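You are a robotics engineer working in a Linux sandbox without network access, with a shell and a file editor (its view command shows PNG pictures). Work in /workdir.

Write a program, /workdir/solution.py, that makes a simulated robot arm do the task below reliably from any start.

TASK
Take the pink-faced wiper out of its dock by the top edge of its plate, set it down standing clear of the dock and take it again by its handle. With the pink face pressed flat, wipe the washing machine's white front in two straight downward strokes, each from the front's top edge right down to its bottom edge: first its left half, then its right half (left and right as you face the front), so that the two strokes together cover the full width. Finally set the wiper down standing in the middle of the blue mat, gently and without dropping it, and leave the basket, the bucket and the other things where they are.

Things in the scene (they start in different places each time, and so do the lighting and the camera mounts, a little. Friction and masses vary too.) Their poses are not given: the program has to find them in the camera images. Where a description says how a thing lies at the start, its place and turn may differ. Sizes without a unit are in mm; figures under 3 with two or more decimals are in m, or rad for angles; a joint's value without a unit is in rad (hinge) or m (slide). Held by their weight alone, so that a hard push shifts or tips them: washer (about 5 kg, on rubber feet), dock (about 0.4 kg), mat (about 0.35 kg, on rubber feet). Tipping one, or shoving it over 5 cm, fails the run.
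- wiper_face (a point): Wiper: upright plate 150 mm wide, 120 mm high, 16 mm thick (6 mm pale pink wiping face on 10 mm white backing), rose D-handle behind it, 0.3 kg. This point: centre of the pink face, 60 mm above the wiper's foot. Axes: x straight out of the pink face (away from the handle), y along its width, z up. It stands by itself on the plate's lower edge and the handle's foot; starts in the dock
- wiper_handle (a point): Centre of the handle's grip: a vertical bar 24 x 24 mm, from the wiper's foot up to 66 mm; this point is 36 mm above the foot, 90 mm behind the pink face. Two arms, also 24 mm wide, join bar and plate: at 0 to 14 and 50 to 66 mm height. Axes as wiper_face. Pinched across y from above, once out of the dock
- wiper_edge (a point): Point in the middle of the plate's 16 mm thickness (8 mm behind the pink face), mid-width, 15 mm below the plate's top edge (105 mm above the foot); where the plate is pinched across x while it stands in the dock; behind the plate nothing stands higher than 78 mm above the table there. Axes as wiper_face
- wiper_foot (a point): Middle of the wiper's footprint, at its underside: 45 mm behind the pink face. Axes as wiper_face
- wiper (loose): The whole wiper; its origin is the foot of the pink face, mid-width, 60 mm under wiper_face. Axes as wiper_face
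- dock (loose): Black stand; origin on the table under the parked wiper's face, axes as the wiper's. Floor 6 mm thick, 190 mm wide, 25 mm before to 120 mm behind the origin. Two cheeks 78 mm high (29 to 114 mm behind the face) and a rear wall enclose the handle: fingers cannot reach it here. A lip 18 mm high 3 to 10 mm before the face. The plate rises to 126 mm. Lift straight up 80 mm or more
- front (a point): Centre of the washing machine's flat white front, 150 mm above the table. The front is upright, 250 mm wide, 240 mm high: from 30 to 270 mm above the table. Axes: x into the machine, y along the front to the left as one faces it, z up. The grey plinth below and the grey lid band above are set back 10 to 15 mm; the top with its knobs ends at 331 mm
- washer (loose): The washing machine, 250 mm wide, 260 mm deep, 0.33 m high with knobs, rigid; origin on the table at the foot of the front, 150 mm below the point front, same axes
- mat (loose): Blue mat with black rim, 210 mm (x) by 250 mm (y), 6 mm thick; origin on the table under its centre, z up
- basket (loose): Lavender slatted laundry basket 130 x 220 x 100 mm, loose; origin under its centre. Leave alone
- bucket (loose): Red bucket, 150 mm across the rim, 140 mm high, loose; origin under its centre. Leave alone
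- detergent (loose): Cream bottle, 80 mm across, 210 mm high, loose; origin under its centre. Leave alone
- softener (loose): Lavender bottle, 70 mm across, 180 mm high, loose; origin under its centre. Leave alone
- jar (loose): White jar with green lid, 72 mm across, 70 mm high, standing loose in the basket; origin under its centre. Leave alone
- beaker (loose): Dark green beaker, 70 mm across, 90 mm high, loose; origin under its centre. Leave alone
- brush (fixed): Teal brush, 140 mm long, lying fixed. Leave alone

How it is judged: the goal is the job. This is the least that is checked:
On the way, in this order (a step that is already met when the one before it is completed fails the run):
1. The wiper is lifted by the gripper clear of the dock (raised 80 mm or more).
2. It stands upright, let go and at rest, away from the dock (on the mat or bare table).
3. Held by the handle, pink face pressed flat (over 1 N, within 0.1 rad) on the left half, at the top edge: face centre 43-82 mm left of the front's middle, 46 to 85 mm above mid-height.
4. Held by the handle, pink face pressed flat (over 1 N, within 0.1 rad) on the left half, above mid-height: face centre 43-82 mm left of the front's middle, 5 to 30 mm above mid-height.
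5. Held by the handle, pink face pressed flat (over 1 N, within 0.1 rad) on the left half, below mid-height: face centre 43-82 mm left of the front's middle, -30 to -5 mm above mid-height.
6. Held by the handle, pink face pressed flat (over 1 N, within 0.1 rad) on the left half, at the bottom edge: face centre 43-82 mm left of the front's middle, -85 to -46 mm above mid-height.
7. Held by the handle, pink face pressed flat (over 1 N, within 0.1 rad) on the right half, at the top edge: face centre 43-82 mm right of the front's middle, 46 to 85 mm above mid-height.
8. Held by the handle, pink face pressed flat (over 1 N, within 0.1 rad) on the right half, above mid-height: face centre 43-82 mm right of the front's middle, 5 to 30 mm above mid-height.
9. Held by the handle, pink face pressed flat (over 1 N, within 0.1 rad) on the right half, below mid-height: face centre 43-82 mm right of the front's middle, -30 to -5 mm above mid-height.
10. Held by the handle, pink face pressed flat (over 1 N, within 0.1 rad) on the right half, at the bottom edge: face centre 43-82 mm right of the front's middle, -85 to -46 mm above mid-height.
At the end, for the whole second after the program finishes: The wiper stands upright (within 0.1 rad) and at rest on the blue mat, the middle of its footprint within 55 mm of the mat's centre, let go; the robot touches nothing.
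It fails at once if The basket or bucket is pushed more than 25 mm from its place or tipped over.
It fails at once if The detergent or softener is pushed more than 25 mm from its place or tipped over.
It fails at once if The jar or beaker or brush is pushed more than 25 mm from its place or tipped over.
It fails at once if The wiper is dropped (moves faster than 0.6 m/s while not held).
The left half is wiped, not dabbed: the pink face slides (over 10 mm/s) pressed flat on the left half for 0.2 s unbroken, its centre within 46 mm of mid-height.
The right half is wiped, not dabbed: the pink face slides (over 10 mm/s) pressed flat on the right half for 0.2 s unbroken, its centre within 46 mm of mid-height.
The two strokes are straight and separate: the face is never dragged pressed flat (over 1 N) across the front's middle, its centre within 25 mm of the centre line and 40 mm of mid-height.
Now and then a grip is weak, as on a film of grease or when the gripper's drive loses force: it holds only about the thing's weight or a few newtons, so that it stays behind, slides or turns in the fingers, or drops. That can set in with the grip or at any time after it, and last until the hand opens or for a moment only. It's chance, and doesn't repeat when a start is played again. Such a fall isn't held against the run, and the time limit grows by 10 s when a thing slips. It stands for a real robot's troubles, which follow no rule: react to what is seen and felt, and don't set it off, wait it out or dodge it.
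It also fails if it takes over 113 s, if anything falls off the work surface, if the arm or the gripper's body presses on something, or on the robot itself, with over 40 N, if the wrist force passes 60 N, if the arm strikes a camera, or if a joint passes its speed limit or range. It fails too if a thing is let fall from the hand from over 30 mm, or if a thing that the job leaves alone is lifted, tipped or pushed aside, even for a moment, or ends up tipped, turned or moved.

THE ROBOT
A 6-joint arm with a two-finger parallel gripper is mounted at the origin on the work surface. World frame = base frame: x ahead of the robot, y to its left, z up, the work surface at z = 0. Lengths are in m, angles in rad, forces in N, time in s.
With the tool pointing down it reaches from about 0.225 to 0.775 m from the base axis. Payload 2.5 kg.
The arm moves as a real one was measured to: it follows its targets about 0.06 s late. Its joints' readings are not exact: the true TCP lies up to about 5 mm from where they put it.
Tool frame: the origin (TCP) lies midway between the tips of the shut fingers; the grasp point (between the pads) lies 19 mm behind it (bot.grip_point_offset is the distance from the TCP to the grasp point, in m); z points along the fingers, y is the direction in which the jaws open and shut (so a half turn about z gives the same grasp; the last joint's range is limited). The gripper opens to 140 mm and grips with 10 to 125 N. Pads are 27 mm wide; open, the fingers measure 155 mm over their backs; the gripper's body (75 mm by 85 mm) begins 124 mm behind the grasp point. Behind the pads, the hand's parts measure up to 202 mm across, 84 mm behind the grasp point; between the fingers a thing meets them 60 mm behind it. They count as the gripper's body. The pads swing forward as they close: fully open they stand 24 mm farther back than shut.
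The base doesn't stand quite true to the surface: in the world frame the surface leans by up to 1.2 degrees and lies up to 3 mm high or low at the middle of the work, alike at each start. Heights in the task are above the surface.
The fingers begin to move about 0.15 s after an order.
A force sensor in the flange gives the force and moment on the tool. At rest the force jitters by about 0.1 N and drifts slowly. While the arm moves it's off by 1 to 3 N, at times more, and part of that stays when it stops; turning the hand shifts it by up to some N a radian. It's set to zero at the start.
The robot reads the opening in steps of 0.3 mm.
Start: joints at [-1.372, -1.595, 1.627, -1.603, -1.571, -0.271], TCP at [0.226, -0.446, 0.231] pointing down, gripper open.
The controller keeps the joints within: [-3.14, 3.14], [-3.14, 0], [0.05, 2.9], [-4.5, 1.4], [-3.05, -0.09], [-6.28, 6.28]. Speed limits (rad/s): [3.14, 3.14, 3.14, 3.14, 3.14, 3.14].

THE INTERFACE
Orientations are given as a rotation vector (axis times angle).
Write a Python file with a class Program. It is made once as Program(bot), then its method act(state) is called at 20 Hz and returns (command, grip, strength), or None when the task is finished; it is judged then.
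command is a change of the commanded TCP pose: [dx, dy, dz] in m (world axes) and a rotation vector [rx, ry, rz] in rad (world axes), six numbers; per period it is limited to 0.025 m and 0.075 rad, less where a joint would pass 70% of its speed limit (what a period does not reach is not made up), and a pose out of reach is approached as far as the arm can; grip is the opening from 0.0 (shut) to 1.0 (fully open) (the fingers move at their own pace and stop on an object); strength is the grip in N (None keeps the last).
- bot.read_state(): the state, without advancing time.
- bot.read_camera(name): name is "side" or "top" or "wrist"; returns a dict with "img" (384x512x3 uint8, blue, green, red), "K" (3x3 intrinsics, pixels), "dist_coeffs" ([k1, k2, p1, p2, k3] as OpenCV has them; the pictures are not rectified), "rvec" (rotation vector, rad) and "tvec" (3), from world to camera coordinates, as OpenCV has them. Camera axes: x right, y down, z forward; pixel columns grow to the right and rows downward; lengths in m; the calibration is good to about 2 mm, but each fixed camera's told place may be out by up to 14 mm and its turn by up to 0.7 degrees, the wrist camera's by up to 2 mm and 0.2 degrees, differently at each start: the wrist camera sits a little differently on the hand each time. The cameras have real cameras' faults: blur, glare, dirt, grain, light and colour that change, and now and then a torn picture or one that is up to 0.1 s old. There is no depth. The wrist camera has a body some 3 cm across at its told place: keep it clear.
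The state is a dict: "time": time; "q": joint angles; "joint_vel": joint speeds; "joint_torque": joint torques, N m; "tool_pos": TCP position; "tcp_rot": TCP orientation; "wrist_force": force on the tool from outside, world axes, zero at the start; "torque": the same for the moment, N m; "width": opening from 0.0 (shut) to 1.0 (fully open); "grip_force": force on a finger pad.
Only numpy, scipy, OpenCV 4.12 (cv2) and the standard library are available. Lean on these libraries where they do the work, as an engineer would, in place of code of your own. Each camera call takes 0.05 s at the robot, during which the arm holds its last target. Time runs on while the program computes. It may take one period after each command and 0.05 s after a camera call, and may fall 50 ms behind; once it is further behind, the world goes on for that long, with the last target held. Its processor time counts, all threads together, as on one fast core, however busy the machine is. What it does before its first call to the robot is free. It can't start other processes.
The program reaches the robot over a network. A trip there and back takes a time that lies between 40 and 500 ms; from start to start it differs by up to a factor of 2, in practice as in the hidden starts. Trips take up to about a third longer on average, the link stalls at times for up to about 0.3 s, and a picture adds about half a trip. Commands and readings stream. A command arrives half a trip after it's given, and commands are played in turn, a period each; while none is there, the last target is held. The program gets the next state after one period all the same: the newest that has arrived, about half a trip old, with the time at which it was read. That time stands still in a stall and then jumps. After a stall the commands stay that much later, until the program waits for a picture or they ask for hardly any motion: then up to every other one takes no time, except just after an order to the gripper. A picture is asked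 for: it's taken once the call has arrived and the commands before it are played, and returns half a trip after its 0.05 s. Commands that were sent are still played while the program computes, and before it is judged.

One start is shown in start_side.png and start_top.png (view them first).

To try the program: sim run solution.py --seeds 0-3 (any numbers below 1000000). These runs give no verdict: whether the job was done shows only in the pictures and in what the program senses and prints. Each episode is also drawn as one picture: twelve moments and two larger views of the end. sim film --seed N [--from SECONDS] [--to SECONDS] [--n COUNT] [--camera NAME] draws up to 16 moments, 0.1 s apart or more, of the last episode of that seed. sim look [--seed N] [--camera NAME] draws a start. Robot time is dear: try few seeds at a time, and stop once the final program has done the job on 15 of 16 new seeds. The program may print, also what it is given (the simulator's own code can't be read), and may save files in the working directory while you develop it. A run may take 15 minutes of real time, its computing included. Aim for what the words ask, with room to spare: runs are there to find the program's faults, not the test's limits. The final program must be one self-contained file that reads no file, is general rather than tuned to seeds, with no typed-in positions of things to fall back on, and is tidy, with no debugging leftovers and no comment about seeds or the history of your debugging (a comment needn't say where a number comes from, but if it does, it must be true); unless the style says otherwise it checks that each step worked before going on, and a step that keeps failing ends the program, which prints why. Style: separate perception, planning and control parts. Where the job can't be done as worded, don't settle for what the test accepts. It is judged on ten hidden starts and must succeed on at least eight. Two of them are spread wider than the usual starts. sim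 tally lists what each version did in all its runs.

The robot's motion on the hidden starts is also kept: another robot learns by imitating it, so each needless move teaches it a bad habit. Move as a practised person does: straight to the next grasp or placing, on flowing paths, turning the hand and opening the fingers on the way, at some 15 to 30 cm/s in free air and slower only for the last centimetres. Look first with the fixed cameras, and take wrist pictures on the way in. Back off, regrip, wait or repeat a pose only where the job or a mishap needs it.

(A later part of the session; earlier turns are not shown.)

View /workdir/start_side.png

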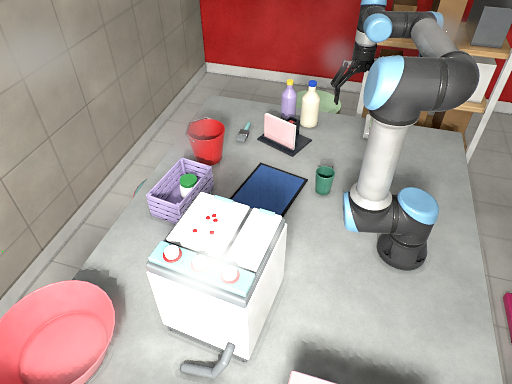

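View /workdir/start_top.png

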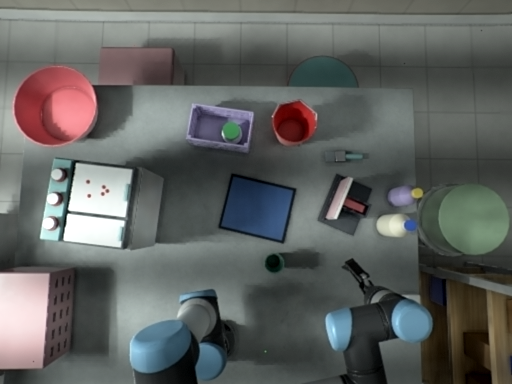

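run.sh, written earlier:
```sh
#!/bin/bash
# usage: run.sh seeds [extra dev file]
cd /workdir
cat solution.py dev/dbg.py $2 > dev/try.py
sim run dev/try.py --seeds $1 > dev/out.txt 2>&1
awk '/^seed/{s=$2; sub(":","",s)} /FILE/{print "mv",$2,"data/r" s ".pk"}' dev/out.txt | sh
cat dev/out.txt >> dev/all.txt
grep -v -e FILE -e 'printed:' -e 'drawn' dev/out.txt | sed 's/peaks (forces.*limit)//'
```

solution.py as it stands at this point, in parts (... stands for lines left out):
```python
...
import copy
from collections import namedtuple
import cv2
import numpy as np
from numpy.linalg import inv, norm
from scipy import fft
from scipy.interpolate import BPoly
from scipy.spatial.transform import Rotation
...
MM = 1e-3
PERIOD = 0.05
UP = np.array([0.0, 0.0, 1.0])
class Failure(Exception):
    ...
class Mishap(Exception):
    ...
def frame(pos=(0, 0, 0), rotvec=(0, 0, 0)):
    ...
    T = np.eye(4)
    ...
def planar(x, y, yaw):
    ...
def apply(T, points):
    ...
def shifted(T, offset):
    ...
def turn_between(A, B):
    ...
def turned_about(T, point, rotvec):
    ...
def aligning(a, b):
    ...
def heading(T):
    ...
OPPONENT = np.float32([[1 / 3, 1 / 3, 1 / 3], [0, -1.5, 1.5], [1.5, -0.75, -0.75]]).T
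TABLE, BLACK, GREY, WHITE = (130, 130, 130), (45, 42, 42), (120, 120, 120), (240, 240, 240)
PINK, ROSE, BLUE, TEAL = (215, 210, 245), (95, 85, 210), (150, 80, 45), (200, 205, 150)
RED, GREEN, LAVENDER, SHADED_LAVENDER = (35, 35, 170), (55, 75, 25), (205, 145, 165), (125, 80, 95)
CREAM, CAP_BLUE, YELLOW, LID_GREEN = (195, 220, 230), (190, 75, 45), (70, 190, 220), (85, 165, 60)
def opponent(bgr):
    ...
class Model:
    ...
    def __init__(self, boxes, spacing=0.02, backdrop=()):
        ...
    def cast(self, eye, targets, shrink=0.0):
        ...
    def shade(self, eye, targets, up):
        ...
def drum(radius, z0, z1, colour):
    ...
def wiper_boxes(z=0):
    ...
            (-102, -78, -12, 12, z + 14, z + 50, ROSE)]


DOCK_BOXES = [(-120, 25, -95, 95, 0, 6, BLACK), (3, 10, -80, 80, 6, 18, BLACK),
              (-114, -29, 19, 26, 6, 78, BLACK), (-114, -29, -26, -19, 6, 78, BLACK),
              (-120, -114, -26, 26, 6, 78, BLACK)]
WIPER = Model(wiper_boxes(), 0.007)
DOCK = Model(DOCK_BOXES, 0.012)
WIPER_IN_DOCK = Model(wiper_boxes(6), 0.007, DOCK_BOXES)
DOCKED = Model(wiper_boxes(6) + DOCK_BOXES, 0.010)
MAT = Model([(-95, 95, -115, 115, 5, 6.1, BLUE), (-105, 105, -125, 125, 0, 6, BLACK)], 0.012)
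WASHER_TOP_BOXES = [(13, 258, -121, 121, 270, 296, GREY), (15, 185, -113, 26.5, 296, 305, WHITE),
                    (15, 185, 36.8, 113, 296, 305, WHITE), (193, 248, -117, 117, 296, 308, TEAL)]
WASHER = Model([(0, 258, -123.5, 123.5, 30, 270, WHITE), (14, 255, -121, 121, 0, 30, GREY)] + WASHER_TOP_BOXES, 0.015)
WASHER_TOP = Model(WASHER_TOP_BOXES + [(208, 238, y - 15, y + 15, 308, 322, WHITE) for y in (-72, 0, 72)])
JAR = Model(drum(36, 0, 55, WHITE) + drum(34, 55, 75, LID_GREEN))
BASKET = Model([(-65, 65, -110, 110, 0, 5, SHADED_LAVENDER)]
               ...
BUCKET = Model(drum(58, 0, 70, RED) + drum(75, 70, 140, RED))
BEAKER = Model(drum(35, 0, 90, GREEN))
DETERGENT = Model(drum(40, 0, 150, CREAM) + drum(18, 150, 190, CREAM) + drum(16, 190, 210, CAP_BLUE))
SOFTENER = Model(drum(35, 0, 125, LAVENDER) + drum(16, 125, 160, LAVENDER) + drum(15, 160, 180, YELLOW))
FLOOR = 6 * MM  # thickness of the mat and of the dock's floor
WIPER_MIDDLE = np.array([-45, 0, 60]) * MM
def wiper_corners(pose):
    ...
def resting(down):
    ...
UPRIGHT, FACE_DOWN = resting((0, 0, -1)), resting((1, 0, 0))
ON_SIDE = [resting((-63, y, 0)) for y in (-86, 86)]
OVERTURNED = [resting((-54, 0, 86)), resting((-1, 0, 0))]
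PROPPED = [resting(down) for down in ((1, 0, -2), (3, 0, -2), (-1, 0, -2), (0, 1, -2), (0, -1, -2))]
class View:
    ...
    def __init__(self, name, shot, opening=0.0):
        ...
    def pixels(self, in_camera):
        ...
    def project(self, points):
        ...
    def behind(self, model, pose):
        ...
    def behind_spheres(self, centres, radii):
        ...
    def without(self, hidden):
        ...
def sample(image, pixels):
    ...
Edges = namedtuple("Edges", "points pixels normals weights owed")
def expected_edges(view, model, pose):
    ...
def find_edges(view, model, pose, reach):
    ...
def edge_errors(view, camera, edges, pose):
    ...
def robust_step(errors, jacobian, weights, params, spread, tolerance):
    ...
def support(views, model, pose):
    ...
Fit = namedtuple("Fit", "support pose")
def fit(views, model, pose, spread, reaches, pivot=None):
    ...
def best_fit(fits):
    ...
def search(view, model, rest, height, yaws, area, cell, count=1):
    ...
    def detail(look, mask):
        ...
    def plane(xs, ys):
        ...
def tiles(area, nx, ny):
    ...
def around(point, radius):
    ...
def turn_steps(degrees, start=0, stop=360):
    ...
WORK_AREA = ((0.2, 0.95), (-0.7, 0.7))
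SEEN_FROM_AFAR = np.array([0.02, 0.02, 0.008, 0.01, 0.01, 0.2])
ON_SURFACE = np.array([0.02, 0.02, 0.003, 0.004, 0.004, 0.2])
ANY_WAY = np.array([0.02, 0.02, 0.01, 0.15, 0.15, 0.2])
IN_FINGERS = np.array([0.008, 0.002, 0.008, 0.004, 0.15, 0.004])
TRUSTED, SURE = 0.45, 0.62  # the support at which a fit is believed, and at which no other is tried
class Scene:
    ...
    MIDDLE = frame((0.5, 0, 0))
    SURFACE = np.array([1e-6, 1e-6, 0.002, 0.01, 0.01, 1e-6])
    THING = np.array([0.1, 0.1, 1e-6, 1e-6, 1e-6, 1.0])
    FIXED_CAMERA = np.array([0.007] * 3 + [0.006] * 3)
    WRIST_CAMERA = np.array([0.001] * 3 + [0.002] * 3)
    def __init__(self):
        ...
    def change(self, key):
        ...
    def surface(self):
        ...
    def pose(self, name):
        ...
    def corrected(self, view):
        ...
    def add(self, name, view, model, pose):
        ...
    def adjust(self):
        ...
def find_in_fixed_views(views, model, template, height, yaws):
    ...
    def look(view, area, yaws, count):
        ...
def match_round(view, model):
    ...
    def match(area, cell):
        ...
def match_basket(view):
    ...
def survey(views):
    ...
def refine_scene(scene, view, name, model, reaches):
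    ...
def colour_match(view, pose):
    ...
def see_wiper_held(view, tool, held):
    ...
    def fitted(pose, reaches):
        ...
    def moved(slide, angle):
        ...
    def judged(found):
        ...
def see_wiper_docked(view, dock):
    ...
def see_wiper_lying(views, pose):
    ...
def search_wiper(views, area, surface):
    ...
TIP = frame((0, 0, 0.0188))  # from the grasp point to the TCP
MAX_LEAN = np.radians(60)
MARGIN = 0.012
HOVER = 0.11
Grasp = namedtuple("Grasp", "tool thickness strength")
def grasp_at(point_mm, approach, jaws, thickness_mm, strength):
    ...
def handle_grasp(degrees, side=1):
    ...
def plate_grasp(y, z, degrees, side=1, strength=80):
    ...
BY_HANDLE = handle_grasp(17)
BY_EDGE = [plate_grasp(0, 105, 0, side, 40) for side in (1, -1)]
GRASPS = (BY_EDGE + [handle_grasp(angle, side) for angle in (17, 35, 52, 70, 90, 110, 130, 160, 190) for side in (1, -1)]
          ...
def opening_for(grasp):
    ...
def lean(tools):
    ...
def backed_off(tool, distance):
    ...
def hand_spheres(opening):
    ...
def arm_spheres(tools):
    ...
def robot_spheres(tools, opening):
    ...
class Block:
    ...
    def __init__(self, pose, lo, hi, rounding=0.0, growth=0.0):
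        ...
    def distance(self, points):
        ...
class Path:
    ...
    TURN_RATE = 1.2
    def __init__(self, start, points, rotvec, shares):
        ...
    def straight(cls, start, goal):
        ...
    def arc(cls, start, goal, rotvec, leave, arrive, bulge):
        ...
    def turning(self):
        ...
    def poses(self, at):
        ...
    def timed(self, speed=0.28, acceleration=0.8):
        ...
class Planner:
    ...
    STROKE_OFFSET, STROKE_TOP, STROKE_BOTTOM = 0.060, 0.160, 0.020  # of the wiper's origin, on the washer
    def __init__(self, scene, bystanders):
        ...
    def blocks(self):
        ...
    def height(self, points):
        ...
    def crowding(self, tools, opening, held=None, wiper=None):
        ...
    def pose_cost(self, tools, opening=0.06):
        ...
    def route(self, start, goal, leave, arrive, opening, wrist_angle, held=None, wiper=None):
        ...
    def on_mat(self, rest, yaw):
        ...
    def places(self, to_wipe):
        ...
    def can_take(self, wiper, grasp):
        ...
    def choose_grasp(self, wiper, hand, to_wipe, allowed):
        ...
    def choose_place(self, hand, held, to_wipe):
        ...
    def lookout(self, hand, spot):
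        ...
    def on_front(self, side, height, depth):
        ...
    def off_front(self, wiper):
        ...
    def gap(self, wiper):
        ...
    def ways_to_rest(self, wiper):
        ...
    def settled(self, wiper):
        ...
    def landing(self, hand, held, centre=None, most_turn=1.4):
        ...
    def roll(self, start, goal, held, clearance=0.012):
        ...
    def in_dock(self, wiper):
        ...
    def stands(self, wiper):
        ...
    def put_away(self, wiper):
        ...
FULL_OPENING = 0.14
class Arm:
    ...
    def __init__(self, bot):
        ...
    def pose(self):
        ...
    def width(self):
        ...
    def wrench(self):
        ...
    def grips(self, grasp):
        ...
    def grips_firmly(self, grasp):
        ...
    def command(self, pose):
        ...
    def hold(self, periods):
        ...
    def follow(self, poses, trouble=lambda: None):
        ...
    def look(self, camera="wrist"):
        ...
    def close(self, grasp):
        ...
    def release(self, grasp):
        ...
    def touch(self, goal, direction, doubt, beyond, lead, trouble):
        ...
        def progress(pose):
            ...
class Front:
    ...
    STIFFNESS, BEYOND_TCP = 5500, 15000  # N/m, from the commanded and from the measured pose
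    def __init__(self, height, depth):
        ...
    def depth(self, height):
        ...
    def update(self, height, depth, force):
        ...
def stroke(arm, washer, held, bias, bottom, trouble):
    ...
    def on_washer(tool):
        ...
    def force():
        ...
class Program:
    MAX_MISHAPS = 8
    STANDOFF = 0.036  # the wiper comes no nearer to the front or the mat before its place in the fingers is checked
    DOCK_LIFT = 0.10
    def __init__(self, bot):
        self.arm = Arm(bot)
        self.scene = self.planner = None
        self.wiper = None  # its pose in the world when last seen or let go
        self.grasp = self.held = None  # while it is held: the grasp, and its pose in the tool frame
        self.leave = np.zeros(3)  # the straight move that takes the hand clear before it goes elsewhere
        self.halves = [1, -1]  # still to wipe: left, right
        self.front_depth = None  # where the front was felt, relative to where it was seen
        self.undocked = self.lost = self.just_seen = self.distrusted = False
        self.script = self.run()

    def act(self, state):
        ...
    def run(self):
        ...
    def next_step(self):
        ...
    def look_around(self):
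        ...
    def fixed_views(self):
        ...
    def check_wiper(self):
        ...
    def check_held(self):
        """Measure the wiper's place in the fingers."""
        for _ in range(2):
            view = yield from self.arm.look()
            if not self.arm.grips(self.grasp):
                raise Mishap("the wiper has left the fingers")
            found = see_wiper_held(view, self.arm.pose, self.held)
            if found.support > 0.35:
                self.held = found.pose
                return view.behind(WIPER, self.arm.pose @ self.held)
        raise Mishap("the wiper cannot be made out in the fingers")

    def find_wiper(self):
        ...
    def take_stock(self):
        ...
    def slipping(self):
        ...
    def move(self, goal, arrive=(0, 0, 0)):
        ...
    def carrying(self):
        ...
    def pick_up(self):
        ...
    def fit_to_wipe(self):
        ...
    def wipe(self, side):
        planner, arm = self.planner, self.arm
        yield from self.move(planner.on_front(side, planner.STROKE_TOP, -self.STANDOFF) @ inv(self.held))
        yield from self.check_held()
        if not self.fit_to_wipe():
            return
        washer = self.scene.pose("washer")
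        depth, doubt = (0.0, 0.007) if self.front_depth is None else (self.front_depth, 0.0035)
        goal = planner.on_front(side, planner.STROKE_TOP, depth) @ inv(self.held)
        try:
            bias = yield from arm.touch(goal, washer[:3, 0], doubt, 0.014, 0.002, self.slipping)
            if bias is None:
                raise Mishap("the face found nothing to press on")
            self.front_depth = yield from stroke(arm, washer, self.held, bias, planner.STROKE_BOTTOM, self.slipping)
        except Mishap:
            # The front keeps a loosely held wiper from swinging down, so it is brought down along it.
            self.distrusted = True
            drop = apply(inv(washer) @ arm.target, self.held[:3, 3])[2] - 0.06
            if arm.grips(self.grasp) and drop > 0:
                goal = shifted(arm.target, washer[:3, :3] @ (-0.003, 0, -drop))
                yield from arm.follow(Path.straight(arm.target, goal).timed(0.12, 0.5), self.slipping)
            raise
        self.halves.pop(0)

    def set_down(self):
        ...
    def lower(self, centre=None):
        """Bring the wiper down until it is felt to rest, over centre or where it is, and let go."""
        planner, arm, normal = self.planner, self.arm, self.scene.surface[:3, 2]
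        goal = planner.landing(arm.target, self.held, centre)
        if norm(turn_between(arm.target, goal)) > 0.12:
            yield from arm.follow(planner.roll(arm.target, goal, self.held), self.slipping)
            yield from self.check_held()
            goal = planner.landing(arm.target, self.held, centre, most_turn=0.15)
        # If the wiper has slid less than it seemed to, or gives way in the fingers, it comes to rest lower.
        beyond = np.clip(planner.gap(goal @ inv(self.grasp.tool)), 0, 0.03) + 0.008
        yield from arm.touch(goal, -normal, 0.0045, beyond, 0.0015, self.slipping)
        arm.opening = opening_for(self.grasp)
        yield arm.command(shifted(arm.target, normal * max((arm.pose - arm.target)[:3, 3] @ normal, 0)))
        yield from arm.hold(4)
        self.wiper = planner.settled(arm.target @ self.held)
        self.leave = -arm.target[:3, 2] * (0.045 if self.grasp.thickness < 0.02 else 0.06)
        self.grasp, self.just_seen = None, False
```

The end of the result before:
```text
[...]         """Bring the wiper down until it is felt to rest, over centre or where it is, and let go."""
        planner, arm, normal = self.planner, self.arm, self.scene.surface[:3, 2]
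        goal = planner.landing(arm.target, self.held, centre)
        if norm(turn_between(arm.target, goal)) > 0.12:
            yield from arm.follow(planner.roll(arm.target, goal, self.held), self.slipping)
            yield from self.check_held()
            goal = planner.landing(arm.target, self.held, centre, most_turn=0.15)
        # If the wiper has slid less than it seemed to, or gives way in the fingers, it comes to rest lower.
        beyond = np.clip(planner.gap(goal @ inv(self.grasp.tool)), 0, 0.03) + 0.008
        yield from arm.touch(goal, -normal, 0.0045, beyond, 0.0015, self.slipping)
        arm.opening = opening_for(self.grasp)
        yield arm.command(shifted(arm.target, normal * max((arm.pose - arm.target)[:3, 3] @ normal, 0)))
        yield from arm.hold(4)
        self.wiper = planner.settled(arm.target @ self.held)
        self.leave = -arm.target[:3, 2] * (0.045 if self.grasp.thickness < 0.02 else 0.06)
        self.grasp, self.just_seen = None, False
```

```bash
cd /workdir && ls dev/scen; dev/run.sh 20-23
```

```text
seed 20: ran (33.72 s, 0.34 s of it while the program computed)
  : {'wrist_N': 20.61, 'joint_speed': 0.44}
    survey [('washer', '(483.2 291.3 -2.7 | h98.2 tilt0.7)'), ('dock', '(435.0 -382.2 5.3 | h97.0 tilt0.7)'), ('mat', '(532.5 -154.6 2.6 | h166.7 tilt0.7)')] unseen 0 9.00 0.97 0.95 0.92 0.90 0.81 0.78
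      3.2 wiper (424.2 -383.1 9.2 | h96.5 tilt0.8) 0.90 0.97
      7.5 held (-0.4 1.3 -2.3 | h0.2 tilt0.9) 0.91 0.91 0.91
      9.2 touch True at 0.7 mm 0.97
     12.2 wiper (519.5 -111.5 6.1 | h98.3 tilt0.8) 0.94 0.91
     16.2 held (0.5 -0.4 -1.3 | h-0.0 tilt0.6) 0.95 0.95 0.95
     18.1 touch True at -0.5 mm 
     20.4 stroke depth -0.7 F min 3.5 mean 7.1 max 12.9
     22.3 held (0.5 -0.5 -1.4 | h-0.1 tilt0.6) 0.96 0.96 0.96
     24.0 touch True at 0.3 mm 
     26.2 stroke depth -0.7 F min 3.9 mean 6.0 max 10.3
     28.8 held (0.1 -0.4 -1.7 | h-0.1 tilt0.8) 0.91 0.91 0.91
     30.8 touch True at 0.1 mm 0.85
     32.3 wiper (518.3 -112.4 6.2 | h98.1 tilt0.8) 0.95
    Done: both halves wiped, the wiper stands on the mat.
seed 21: ran (32.04 s, 0.22 s of it while the program computed)
  : {'wrist_N': 17.43, 'joint_speed': 0.44}
    survey [('washer', '(526.3 175.2 -1.2 | h85.5 tilt0.5)'), ('dock', '(517.6 -316.6 3.1 | h46.1 tilt0.5)'), ('mat', '(628.0 -70.2 0.6 | h176.1 tilt0.5)')] unseen 0 9.00 0.99 0.98 0.95 0.95 0.93 0.92
      2.8 wiper (512.7 -327.0 8.5 | h46.4 tilt0.8) 0.82 0.93
      7.2 held (-0.8 3.6 -2.9 | h0.2 tilt1.7) 0.86 0.87 0.87
      9.2 touch True at 1.0 mm 0.96
     12.1 wiper (631.5 -35.7 6.4 | h85.6 tilt0.7) 0.89 0.94
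     15.7 held (1.1 -0.5 -1.6 | h0.1 tilt0.3) 0.93 0.93 0.93
     17.8 touch True at 0.9 mm 
     20.1 stroke depth 0.5 F min 5.0 mean 7.8 max 13.5
     22.0 held (1.1 -0.5 -1.7 | h0.1 tilt0.3) 0.95 0.95 0.95
     23.6 touch True at 0.7 mm 
     25.8 stroke depth 0.8 F min 5.3 mean 7.1 max 12.1
     27.5 held (1.0 -0.5 -1.6 | h0.1 tilt0.3) 0.95 0.95 0.95
     29.1 touch True at 0.4 mm 0.91
     30.7 wiper (628.9 -37.2 7.2 | h85.3 tilt0.8) 0.89
    Done: both halves wiped, the wiper stands on the mat.
seed 22: ran (32.22 s, 0.26 s of it while the program computed)
  : {'wrist_N': 21.66, 'joint_speed': 0.45}
    survey [('washer', '(515.4 164.4 0.1 | h101.5 tilt0.2)'), ('dock', '(490.9 -244.9 1.2 | h88.2 tilt0.2)'), ('mat', '(542.6 -7.0 0.7 | h5.4 tilt0.2)')] unseen 0 0.86 0.93 0.92 0.94 0.96 0.07
      3.1 wiper (498.6 -251.8 7.5 | h87.9 tilt0.9) 0.86 0.93
      7.5 held (-0.6 2.2 -2.5 | h0.1 tilt1.2) 0.91 0.91 0.93
      9.1 touch True at 1.1 mm 0.97
     12.0 wiper (543.9 30.5 4.1 | h101.8 tilt0.8) 0.93 0.92
     15.2 held (0.8 -0.5 -1.9 | h0.0 tilt0.4) 0.94 0.94 0.94
     17.5 touch True at 2.1 mm 
     19.9 stroke depth 1.8 F min 4.1 mean 7.1 max 13.0
     21.7 held (0.7 -0.5 -1.7 | h0.0 tilt0.4) 0.98 0.98 0.98
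     23.4 touch True at 0.3 mm 
     25.7 stroke depth 2.0 F min 2.9 mean 6.2 max 10.1
     27.5 held (0.8 -0.4 -1.9 | h0.0 tilt0.4) 0.94 0.94 0.94
     29.3 touch True at 1.4 mm 0.92
     30.8 wiper (542.8 29.2 3.8 | h101.5 tilt0.8) 0.93
    Done: both halves wiped, the wiper stands on the mat.
seed 23: ran (32.97 s, 0.58 s of it while the program computed)
  : {'wrist_N': 22.5, 'joint_speed': 0.45}
    survey [('washer', '(429.1 230.1 -2.0 | h86.4 tilt0.5)'), ('dock', '(545.2 -255.7 2.5 | h52.2 tilt0.5)'), ('mat', '(589.7 -6.2 0.1 | h165.5 tilt0.5)')] unseen 0 8.00 0.99 0.99 0.95 0.95 0.89 0.79
      3.2 wiper (545.9 -259.0 13.2 | h52.1 tilt0.8) 0.74 0.64
      7.7 held (-0.4 3.2 -2.2 | h-0.1 tilt2.2) 46.00 0.63 0.63 0.63 0.63 0.63 0.63
      8.8 touch True at -4.5 mm 0.89
     11.8 wiper (596.5 32.5 9.7 | h86.6 tilt0.9) 0.78 0.91
     15.6 held (1.9 -0.5 -4.6 | h0.1 tilt0.4) 0.83 0.83 0.83
     18.1 touch True at 1.6 mm 
     20.4 stroke depth 1.4 F min 3.6 mean 7.7 max 12.5
     22.3 held (1.9 -0.5 -4.6 | h0.1 tilt0.4) 0.88 0.88 0.88
     24.0 touch True at 0.1 mm 
     26.3 stroke depth 1.1 F min 5.4 mean 7.5 max 14.4
     28.1 held (2.1 -0.5 -4.8 | h0.0 tilt0.3) 0.88 0.88 0.88
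     29.9 touch True at 0.2 mm 0.95
     31.6 wiper (595.0 32.1 9.5 | h86.3 tilt1.0) 0.76
    Done: both halves wiped, the wiper stands on the mat.
4 run
```

```bash
cd /workdir && cat dev/lg.py dev/show2.py; python3 dev/lg.py data/r23.pk 7.4 10 1; python3 dev/show2.py 23:0:33; cat dev/out.txt | grep drawn
```

```text
import pickle,numpy as np,sys
np.set_printoptions(precision=2,suppress=True,linewidth=200)
sys.path.insert(0,'dev');from viz import *;log=load(sys.argv[1])[0]
a,b,k=float(sys.argv[2]),float(sys.argv[3]),int(sys.argv[4])
for i,(t,st,c,g) in enumerate(log):
    if i%k==0 and a<=st['time']<=b: print(i,t,'%.2f'%st['time'],(c[:3,3]*1e3).round(1),((st['tool_pos']-c[:3,3])*1e3).round(1),st['wrist_force'].round(1),st['torque'],'%.1f %.1f'%(st['width']*140,st['grip_force']))
import sys;sys.path[:0]=['dev','.']
import solution as P
from viz import *
ims=[]
for a in sys.argv[1:]:
    f,t0,t1=a.split(':');log,sh=load(f'data/r{f}.pk')
    for i,x in enumerate(sh):
        if float(t0)<=x[3]['time']<=float(t1) and x[1]=='wrist':
            v=P.View(x[1],x[2],x[3]['width']*.14);nx=sh[min(i+1,len(sh)-1)][5];it=[]
            if x[5]['held'] is not None:
                tool=P.frame(x[3]['tool_pos'],x[3]['tcp_rot']);g=P.see_wiper_held(v,tool,x[5]['held']);it=[(P.WIPER,tool@g.pose)];txt='%.2f c%.2f'%(g.support,P.colour_match(v,tool@g.pose))
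            else: txt='';it=[(P.WIPER,nx['wiper'])] if nx['wiper'] is not None else []
            im=draw(P,v,it,1.25);cv2.putText(im,f"{f} {x[0]} {x[3]['time']:.1f} {txt}",(5,470),0,.7,(0,255,255),2);ims.append(im)
cv2.imwrite('pics/z.png',grid(ims,3))
120 touch 8.09 [592.4  28.8 127.9] [-0.3  0.1  0.9] [-3.2  3.9 -3.4] [ 0.04 -0.04  0.13] 14.2 40.3
121 touch 8.15 [592.6  28.8 125.6] [-0.5  0.1  3.1] [-3.6  3.7 -2.7] [ 0.05 -0.04  0.14] 14.2 40.3
122 touch 8.21 [592.8  28.8 122. ] [-0.7  0.1  6.8] [-3.6  3.5 -3.1] [ 0.04 -0.06  0.13] 14.2 40.3
123 touch 8.26 [593.2  28.7 116.9] [-1.1  0.2 11.8] [-3.5  3.8 -3. ] [ 0.04 -0.05  0.13] 14.2 40.3
124 touch 8.29 [593.6  28.6 111.5] [-1.4  0.2 17.2] [-3.4  3.9 -3. ] [ 0.04 -0.05  0.13] 14.2 40.3
125 touch 8.34 [593.9  28.6 106.6] [-1.7  0.3 22. ] [-3.4  4.3 -2.4] [ 0.04 -0.05  0.15] 14.2 40.3
126 touch 8.41 [594.1  28.6 103.1] [-1.8  0.2 24.4] [-3.7  3.5 -2.6] [ 0.02 -0.04  0.14] 14.2 40.3
127 touch 8.46 [594.3  28.5 101. ] [-1.7  0.2 24.5] [-3.8  4.3 -1.9] [ 0.04 -0.07  0.14] 14.2 40.3
128 touch 8.50 [594.3  28.5 100.1] [-1.5  0.2 22.6] [-1.4  5.3 -2.4] [ 0.01 -0.    0.12] 14.2 40.3
129 touch 8.55 [594.4  28.5  99.9] [-1.2  0.2 18.3] [-4.4  4.1 -2.5] [ 0.06 -0.01  0.15] 14.2 40.3
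130 touch 8.61 [594.4  28.5  99.5] [-1.   0.2 12.5] [-3.3  4.1 -3.8] [0.06 0.02 0.14] 14.2 40.3
131 touch 8.66 [594.4  28.5  99.1] [-0.8  0.2  7.9] [-3.3  5.  -3.8] [0.05 0.07 0.17] 14.2 40.3
132 touch 8.68 [594.4  28.5  98.7] [-0.8  0.2  6.8] [-3.2  5.5 -5. ] [0.03 0.09 0.15] 14.2 40.3
133 touch 8.72 [594.4  28.5  98.4] [-0.7  0.1  3.8] [-3.3  4.  -4.8] [0.04 0.11 0.15] 14.2 40.3
134 touch 8.81 [594.4  28.5  98.4] [-0.3  0.1  1.6] [-3.4  4.1  1.2] [0.1  0.01 0.15] 14.2 40.9
135 touch 8.85 [594.4  28.5  99.9] [-0.1  0.  -0. ] [-4.2  4.9  1.9] [0.12 0.31 0.15] 14.2 41.0
136 touch 8.88 [594.4  28.5  99.9] [-0.   0.  -0.1] [-3.6  4.8  3.2] [0.15 0.35 0.14] 14.2 41.0
137 touch 8.93 [594.4  28.5  99.9] [ 0.1 -0.  -0.2] [-3.2  4.3  5.6] [0.17 0.35 0.13] 14.2 41.3
138 touch 9.00 [594.4  28.5  99.9] [ 0.4 -0.  -0.5] [-2.8  4.4  7.7] [0.12 0.24 0.15] 14.2 41.6
139 touch 9.03 [594.4  28.5  99.9] [ 0.5 -0.1 -0.6] [-2.4  4.5  9.1] [0.19 0.23 0.12] 14.2 41.7
140 pick_up 9.07 [594.3  28.5 100.4] [ 0.6 -0.1 -1.1] [-2.   4.7  8.6] [0.14 0.04 0.14] 14.2 41.6
141 pick_up 9.15 [594.3  28.6 101.8] [ 0.2 -0.  -1.9] [-4.9  4.6  0.4] [0.07 0.59 0.16] 14.2 40.8
142 pick_up 9.20 [594.2  28.6 104.8] [ 0.2 -0.1 -4.8] [-4.4  4.4 -0.6] [0.03 0.31 0.17] 14.2 40.7
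143 pick_up 9.25 [594.   28.7 109.6] [ 0.3 -0.1 -9.7] [-3.9  4.3 -1. ] [-0.02  0.05  0.16] 22.2 0.0
144 pick_up 9.30 [593.7  28.8 116.6] [  0.7  -0.3 -16.7] [-4.4  4.2 -0.6] [-0.02  0.05  0.17] 34.5 0.0
145 pick_up 9.35 [593.4  29.  125. ] [  1.   -0.4 -25.1] [-4.3  4.2 -0.5] [-0.02  0.03  0.17] 47.1 0.0
146 pick_up 9.40 [593.   29.1 133.6] [  1.3  -0.6 -33.5] [-4.   4.1 -0.9] [-0.02  0.03  0.17] 53.7 0.0
147 pick_up 9.40 [592.7  29.2 141.1] [  1.6  -0.7 -41. ] [-4.   4.1 -0.9] [-0.02  0.03  0.17] 53.7 0.0
148 pick_up 9.44 [592.5  29.3 147.2] [  1.8  -0.7 -46.4] [-3.9  3.7 -1.1] [-0.02  0.04  0.15] 54.0 0.0
149 pick_up 9.55 [592.2  28.6 151.9] [  1.6   0.1 -45.4] [-3.5  4.4 -1.6] [0.01 0.04 0.15] 61.9 0.0
150 pick_up 9.58 [592.   27.2 155.2] [  1.6   1.6 -45.2] [-4.1  3.7 -1.1] [0.01 0.05 0.15] 61.9 0.0
151 pick_up 9.61 [591.8  25.1 157.5] [  1.7   3.7 -44.3] [-3.9  5.2 -2.5] [0.01 0.04 0.18] 61.9 0.0
152 pick_up 9.66 [591.6  22.3 159. ] [  1.7   6.6 -38.2] [-4.2  5.2 -1.9] [0.01 0.03 0.16] 61.9 0.0
153 pick_up 9.72 [591.4  19.  159.9] [  1.6  10.1 -27.6] [-4.6  5.8 -0.3] [-0.02  0.05  0.18] 61.9 0.0
154 pick_up 9.80 [591.2  15.3 160.2] [  1.6  13.9 -17.4] [-3.6  4.  -0.1] [-0.01  0.04  0.17] 61.9 0.0
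155 pick_up 9.85 [591.   11.4 160.1] [  1.6  17.7 -11.8] [-3.3  4.7 -0. ] [0.05 0.03 0.13] 61.9 0.0
156 pick_up 9.88 [590.9   7.4 159.6] [ 1.7 21.4 -9. ] [-3.7  3.9  0.5] [0.08 0.01 0.16] 61.9 0.0
157 pick_up 9.93 [590.7   3.3 158.9] [ 1.7 24.3 -4.6] [-4.9  5.2  1.2] [0.1  0.03 0.15] 61.9 0.0
158 pick_up 10.00 [590.5  -0.8 158.1] [ 1.5 25.4 -0.1] [-4.2  4.8 -0.7] [-0.    0.05  0.14] 61.9 0.0
seed 20 drawn, picture: /workdir/pics/film_33_20.png
seed 21 drawn, picture: /workdir/pics/film_33_21.png
seed 22 drawn, picture: /workdir/pics/film_33_22.png
seed 23 drawn, picture: /workdir/pics/film_33_23.png
```

View /workdir/pics/z.png

View /workdir/pics/film_33_23.png

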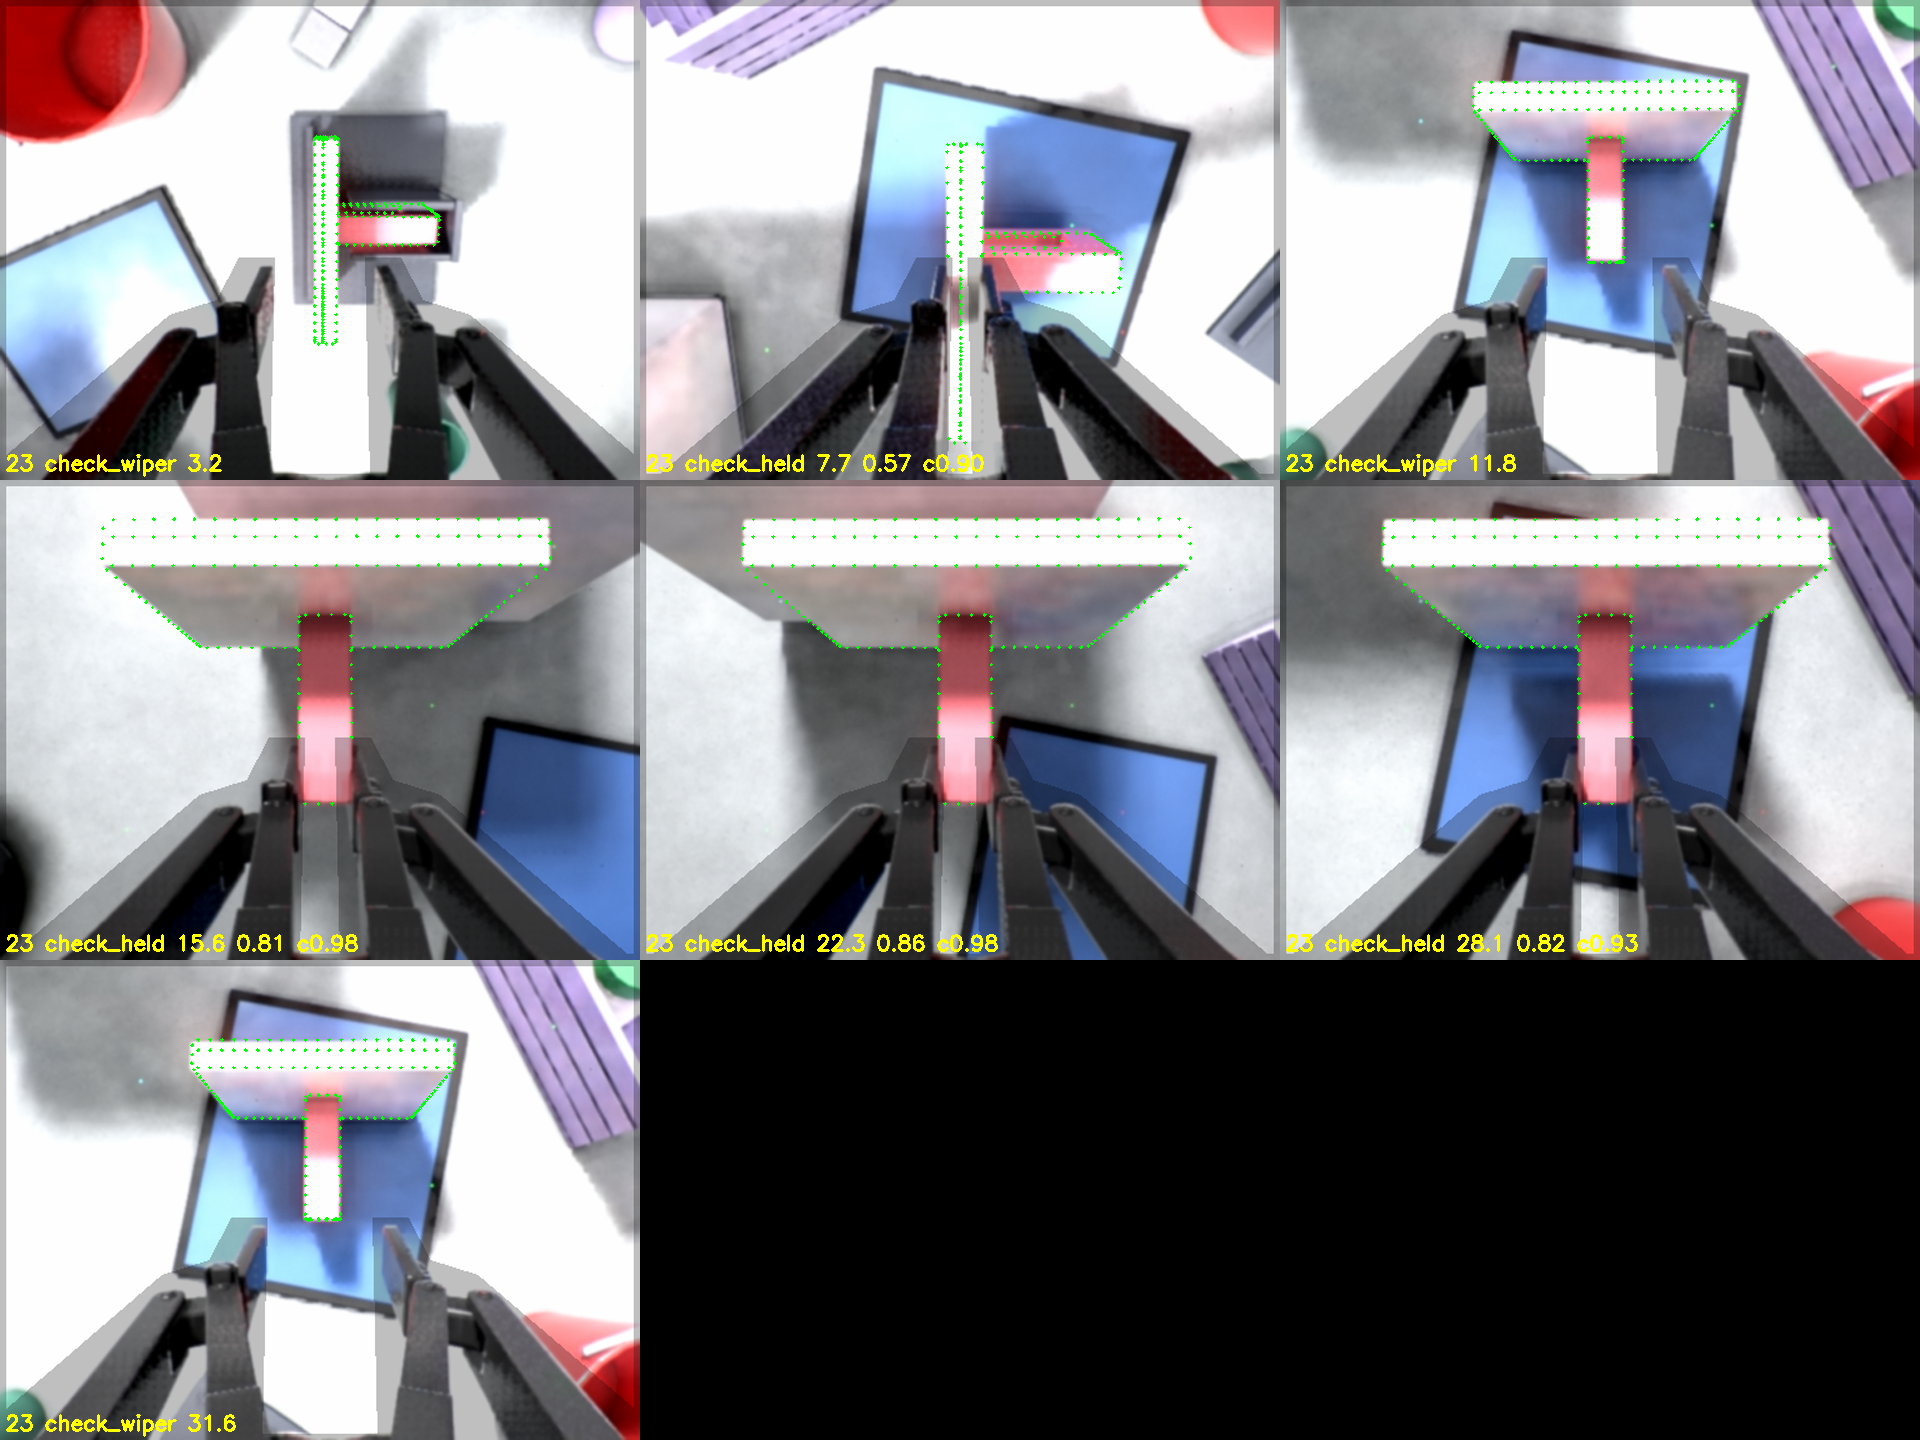

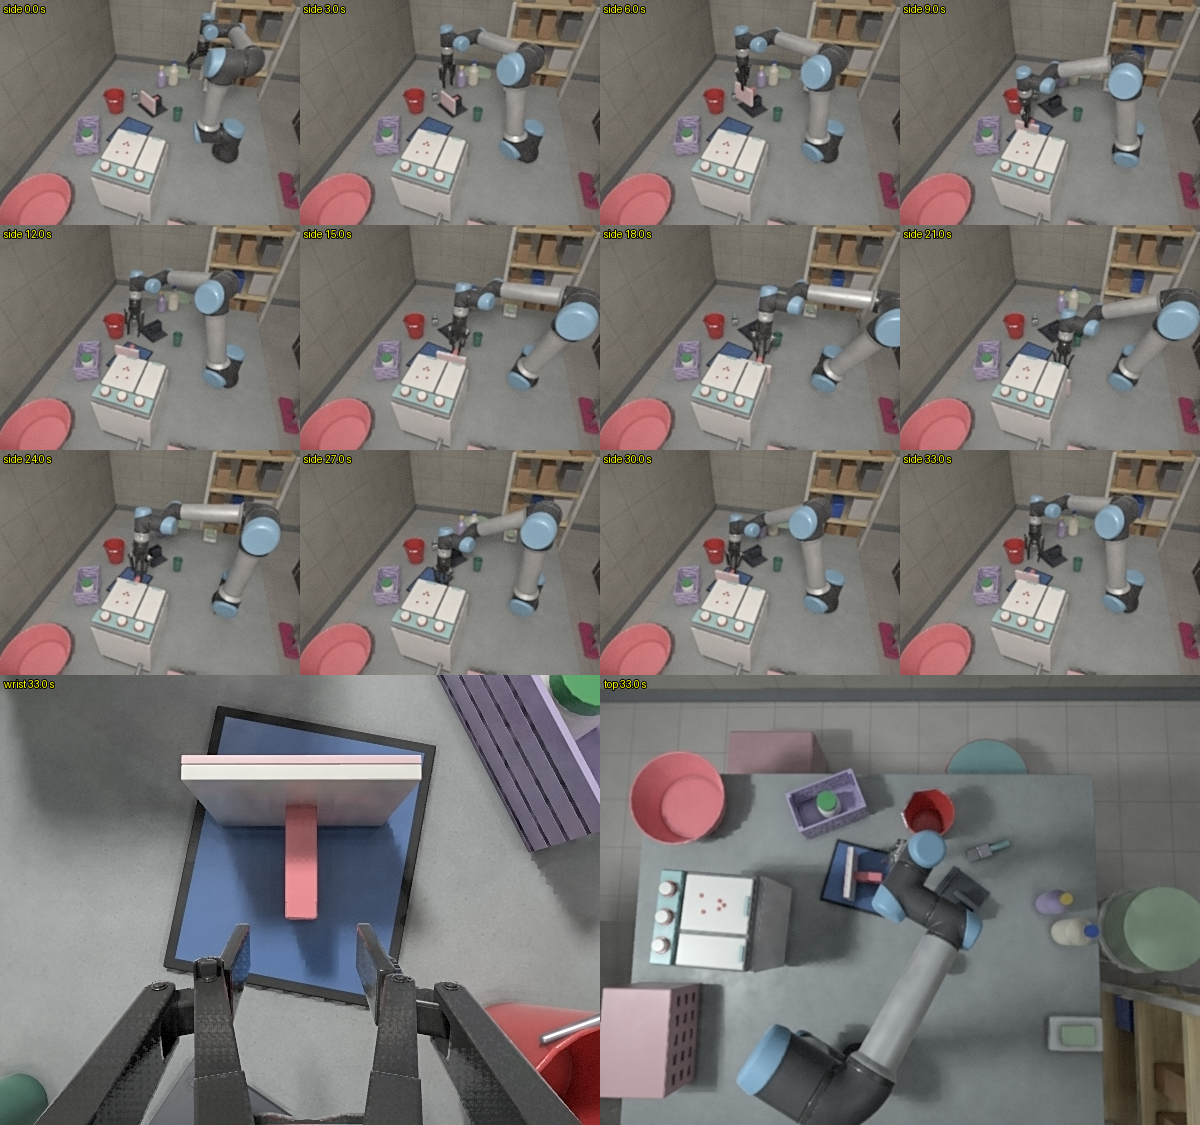

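```bash
cd /workdir && python3 - <<'E'
s=open('solution.py').read()
s=s.replace("DOCK = Model(DOCK_BOXES, 0.012)\n","")
s=s.replace("""                self.held = found.pose
                return view""","""                self.held, self.doubt = found.pose, 0.012 * max(0.85 - found.support, 0)
                return view""")
s=s.replace("""        self.leave = np.zeros(3)  # the straight""","""        self.doubt = 0.0  # how much sooner than usual a contact may come, because the last picture was poor
        self.leave = np.zeros(3)  # the straight""")
s=s.replace("arm.touch(goal, washer[:3, 0], doubt, 0.014","arm.touch(goal, washer[:3, 0], doubt + self.doubt / 2, 0.014")
s=s.replace("arm.touch(goal, -normal, 0.0045, beyond","arm.touch(goal, -normal, 0.0045 + self.doubt, beyond")
open('solution.py','w').write(s)
E
grep -n "DOCK\b" solution.py
touch "dev/scen/1_stroke,1,0.8,-0.3,0.8" "dev/scen/2_wipe,1,0.6,-0.1,0.6" "dev/scen/3_stroke,2,0.7,6,3" "dev/scen/4_set_down,1,0.9,6,3"
dev/run.sh 24-27 dev/inject.py
```

```text
142:WIPER_IN_DOCK = Model(wiper_boxes(6), 0.007, DOCK_BOXES)
532:    found = fit([view], WIPER_IN_DOCK, dock, ON_SURFACE, (8, 4, 2))
seed 24: ran (47.42 s, 2.32 s of it while the program computed)
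  : {'wrist_N': 54.88, 'joint_speed': 0.44}
    SCENARIO ['stroke', '1', '0.8', '-0.3', '0.8']
    survey [('washer', '(453.8 140.3 -1.6 | h97.8 tilt0.6)'), ('dock', '(411.0 -294.3 2.4 | h45.1 tilt0.6)'), ('mat', '(589.0 -148.8 1.9 | h13.8 tilt0.6)')] unseen 0.09 0.82 0.88 0.92 0.94 0.99 1.00
      2.7 wiper (412.5 -308.9 13.9 | h44.9 tilt1.2) 0.69 0.70
      6.9 held (1.8 3.4 -3.3 | h0.0 tilt2.0) 46.00 0.62 0.62 0.62 0.62 0.62 0.62
      8.6 touch True at -4.7 mm 0.80
     11.4 wiper (582.9 -120.6 10.6 | h98.1 tilt1.0) 0.72 0.80
     15.4 held (2.3 1.1 -4.6 | h-0.1 tilt0.1) 0.69 0.69 0.69
     17.8 touch True at 2.6 mm 
    At 19.6 s: the grip has gone weak.
     20.1 held (-5.8 1.5 -9.2 | h-0.1 tilt7.8) 46.00 0.72 0.72 0.68 0.68 0.68 0.68
     21.7 held (-5.6 1.6 -8.3 | h-0.1 tilt7.7) 46.00 0.59 0.59 0.59 0.57 0.57 0.57
     22.5 touch True at -9.3 mm 
    At 22.9 s: the hand met something.
     24.8 FOUND (395.6 114.0 9.2 | h97.9 tilt1.1) 12.00 0.84 0.71 0.57 0.50 0.44 0.38
     29.1 held (-10.1 1.1 -13.6 | h-0.1 tilt8.7) 46.00 0.63 0.63 0.63 0.62 0.62 0.60
     31.1 touch True at -3.6 mm 
     33.4 stroke depth -3.8 F min 3.8 mean 6.7 max 10.7
     35.1 held (-9.6 1.1 -13.9 | h-0.1 tilt8.5) 46.00 0.61 0.61 0.61 0.61 0.61 0.61
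     37.0 touch True at 0.1 mm 
     39.3 stroke depth -4.1 F min 3.3 mean 6.0 max 8.7
     42.2 held (-2.6 1.3 -13.3 | h-0.4 tilt1.8) 46.00 0.70 0.70 0.70 0.70 0.69 0.69
     44.5 touch True at 0.2 mm 0.85
     46.0 wiper (583.6 -120.4 10.3 | h97.5 tilt1.0) 0.68 0.54
    Done: both halves wiped, the wiper stands on the mat.
seed 25: ran (56.1 s, 1.89 s of it while the program computed)
  : {'wrist_N': 23.43, 'joint_speed': 0.37}
    SCENARIO ['set_down', '1', '0.9', '6', '3']
    survey [('washer', '(596.6 68.6 -0.9 | h93.5 tilt0.4)'), ('dock', '(468.0 -434.2 2.5 | h85.3 tilt0.4)'), ('mat', '(445.0 -151.7 0.8 | h173.3 tilt0.4)')] unseen 0 7.00 0.99 0.99 0.98 0.92 0.87 0.87
      3.3 wiper (470.3 -447.5 9.7 | h84.9 tilt0.5) 0.84 0.92
    At 6.4 s: the grip has gone weak.
    At 8.0 s: the wiper cannot be made out in the fingers.
    At 9.8 s: the wiper has left the fingers.
     11.1 FOUND (474.4 -300.6 7.8 | h-28.2 tilt90.2) 149.00 0.90 0.86 0.80 0.79 0.48 0.47
     15.1 wiper (477.6 -300.9 8.9 | h-36.3 tilt90.3) 0.92 0.39
    At 17.1 s: the grip has gone weak.
    At 17.6 s: the wiper has left the fingers.
     19.7 FOUND (478.6 -302.1 8.5 | h-33.7 tilt90.3) 11.00 0.98 0.97 0.75 0.72 0.47 0.45
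     22.6 wiper (479.3 -301.1 8.3 | h-38.1 tilt90.4) 0.92 0.32
     27.8 held (2.5 -0.9 0.4 | h-0.0 tilt0.4) 0.84 0.86 0.85
     30.0 touch True at 1.2 mm 0.89
     35.5 wiper (444.6 -119.9 6.5 | h93.5 tilt0.5) 0.92 0.94
     39.2 held (0.9 0.3 -2.7 | h-0.4 tilt0.5) 0.96 0.96 0.96
     40.3 touch True at -6.2 mm 
     42.6 stroke depth -6.7 F min 5.1 mean 6.9 max 11.5
     44.5 held (0.9 0.4 -2.9 | h-0.5 tilt0.5) 0.91 0.91 0.91
     46.2 touch True at 0.3 mm 
     48.6 stroke depth -6.6 F min 3.6 mean 6.5 max 9.5
     50.8 held (0.8 0.5 -2.8 | h-0.5 tilt0.6) 0.95 0.95 0.95
     52.8 touch True at 0.0 mm 0.97
     54.7 wiper (445.0 -115.9 6.2 | h93.3 tilt0.6) 0.92
    Done: both halves wiped, the wiper stands on the mat.
seed 26: ran (70.89 s, 0.98 s of it while the program computed)
  : {'wrist_N': 30.08, 'joint_speed': 0.47}
    SCENARIO ['wipe', '1', '0.6', '-0.1', '0.6']
    survey [('washer', '(519.8 186.9 -1.0 | h103.3 tilt0.4)'), ('dock', '(550.7 -279.3 2.6 | h49.4 tilt0.4)'), ('mat', '(458.1 -8.6 0.4 | h176.5 tilt0.4)')] unseen 0 9.00 0.99 0.92 0.87 0.82 0.81 0.81
      3.3 wiper (557.8 -293.4 9.7 | h49.3 tilt0.7) 0.73 0.89
    At 5.2 s: the grip has gone weak.
      5.7 held (0.1 6.3 -13.1 | h0.1 tilt3.1) 0.72 0.72 0.72
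     12.7 touch False at 17.0 mm 
     14.3 wiper (557.5 -293.4 10.1 | h49.1 tilt0.7) 0.72 0.76
     18.9 held (0.2 2.2 -0.5 | h0.1 tilt1.9) 0.74 0.74 0.74
     20.2 touch True at -3.5 mm 0.97
     23.2 wiper (456.5 18.9 5.0 | h103.5 tilt0.8) 0.95 0.92
    At 25.8 s: the grip has gone weak.
    At 27.1 s: the wiper has left the fingers.
     28.2 FOUND (501.8 -87.8 5.8 | h-63.3 tilt90.2) 57.00 0.85 0.85 0.82 0.82 0.64 0.47
     30.6 wiper (502.3 -87.3 6.4 | h-51.4 tilt90.3) 0.93 0.97
     33.8 held (0.2 0.4 0.4 | h0.0 tilt1.0) 0.86 0.86 0.86
     35.6 touch True at -0.6 mm 0.89
     38.1 wiper (506.7 -68.2 8.7 | h-64.8 tilt90.8) 0.96 0.92
     42.8 held (0.5 0.2 1.0 | h0.0 tilt0.1) 0.81 0.81 0.81
     45.3 touch True at 2.3 mm 0.97
     47.7 wiper (457.0 16.6 5.1 | h102.8 tilt0.9) 0.94 0.94
    At 49.6 s: the grip has gone weak.
     50.1 held (-1.4 -0.2 -8.2 | h-0.1 tilt3.5) 0.90 0.90 0.90
     51.9 held (-1.3 -0.0 -8.5 | h-0.1 tilt3.6) 0.93 0.93 0.93
     54.3 touch True at 2.2 mm 
     56.8 stroke depth 2.0 F min 2.9 mean 6.4 max 10.9
     58.7 held (-1.3 -0.0 -8.5 | h-0.1 tilt3.5) 0.86 0.86 0.86
     60.2 touch True at 0.2 mm 
     62.6 stroke depth 2.0 F min 2.8 mean 6.0 max 12.1
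     64.5 held (-1.2 0.1 -8.5 | h-0.1 tilt3.5) 0.94 0.94 0.94
     66.5 touch True at 0.5 mm 0.91
    At 66.9 s: the hand met something.
     68.4 FOUND (454.0 18.5 3.7 | h103.3 tilt0.1) 12.00 0.87 0.86 0.63 0.61 0.61 0.45
    Done: both halves wiped, the wiper stands on the mat.
seed 27: ran (47.97 s, 0.92 s of it while the program computed)
  : {'wrist_N': 21.18, 'joint_speed': 0.45}
    SCENARIO ['stroke', '2', '0.7', '6', '3']
    survey [('washer', '(524.0 283.2 -3.4 | h92.3 tilt0.7)'), ('dock', '(561.7 -240.8 2.9 | h51.6 tilt0.7)'), ('mat', '(568.8 7.5 -0.0 | h5.9 tilt0.7)')] unseen 0 0.87 0.90 0.93 0.96 1.00 0.99
      3.5 wiper (559.8 -249.0 12.0 | h51.2 tilt0.8) 0.73 0.82
      8.1 held (-1.5 2.1 -11.4 | h0.1 tilt1.0) 0.69 0.69 0.69
     10.1 touch True at -1.6 mm 0.96
     13.2 wiper (569.0 45.8 5.0 | h92.4 tilt0.8) 0.87 0.97
     16.9 held (1.2 -1.2 -2.2 | h0.3 tilt0.3) 0.92 0.92 0.92
     19.5 touch True at 0.4 mm 
     21.9 stroke depth 0.1 F min 4.5 mean 7.3 max 12.2
     23.9 held (1.1 -1.2 -2.4 | h0.3 tilt0.4) 0.96 0.96 0.96
     25.7 touch True at 0.6 mm 
    At 27.5 s: the grip has gone weak.
     28.1 held (-1.5 -4.7 -61.6 | h0.9 tilt0.3) 46.00 0.85 0.84 0.67 0.67 0.65 0.65
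    At 30.0 s: the wiper has left the fingers.
     31.5 FOUND (589.2 276.3 -6.2 | h92.8 tilt0.1) 12.00 0.79 0.79 0.63 0.45 0.43 0.35
     36.5 held (-2.5 -1.6 -4.1 | h0.1 tilt3.7) 0.96 0.57 0.58
     38.4 touch True at 0.4 mm 
     40.8 stroke depth 0.3 F min 3.9 mean 6.4 max 9.7
     42.8 held (-2.6 -1.5 -4.4 | h0.1 tilt3.8) 0.94 0.95 0.95
     44.8 touch True at 0.5 mm 0.93
     46.5 wiper (568.5 44.2 6.2 | h92.1 tilt0.9) 0.86
    Done: both halves wiped, the wiper stands on the mat.
4 run
```

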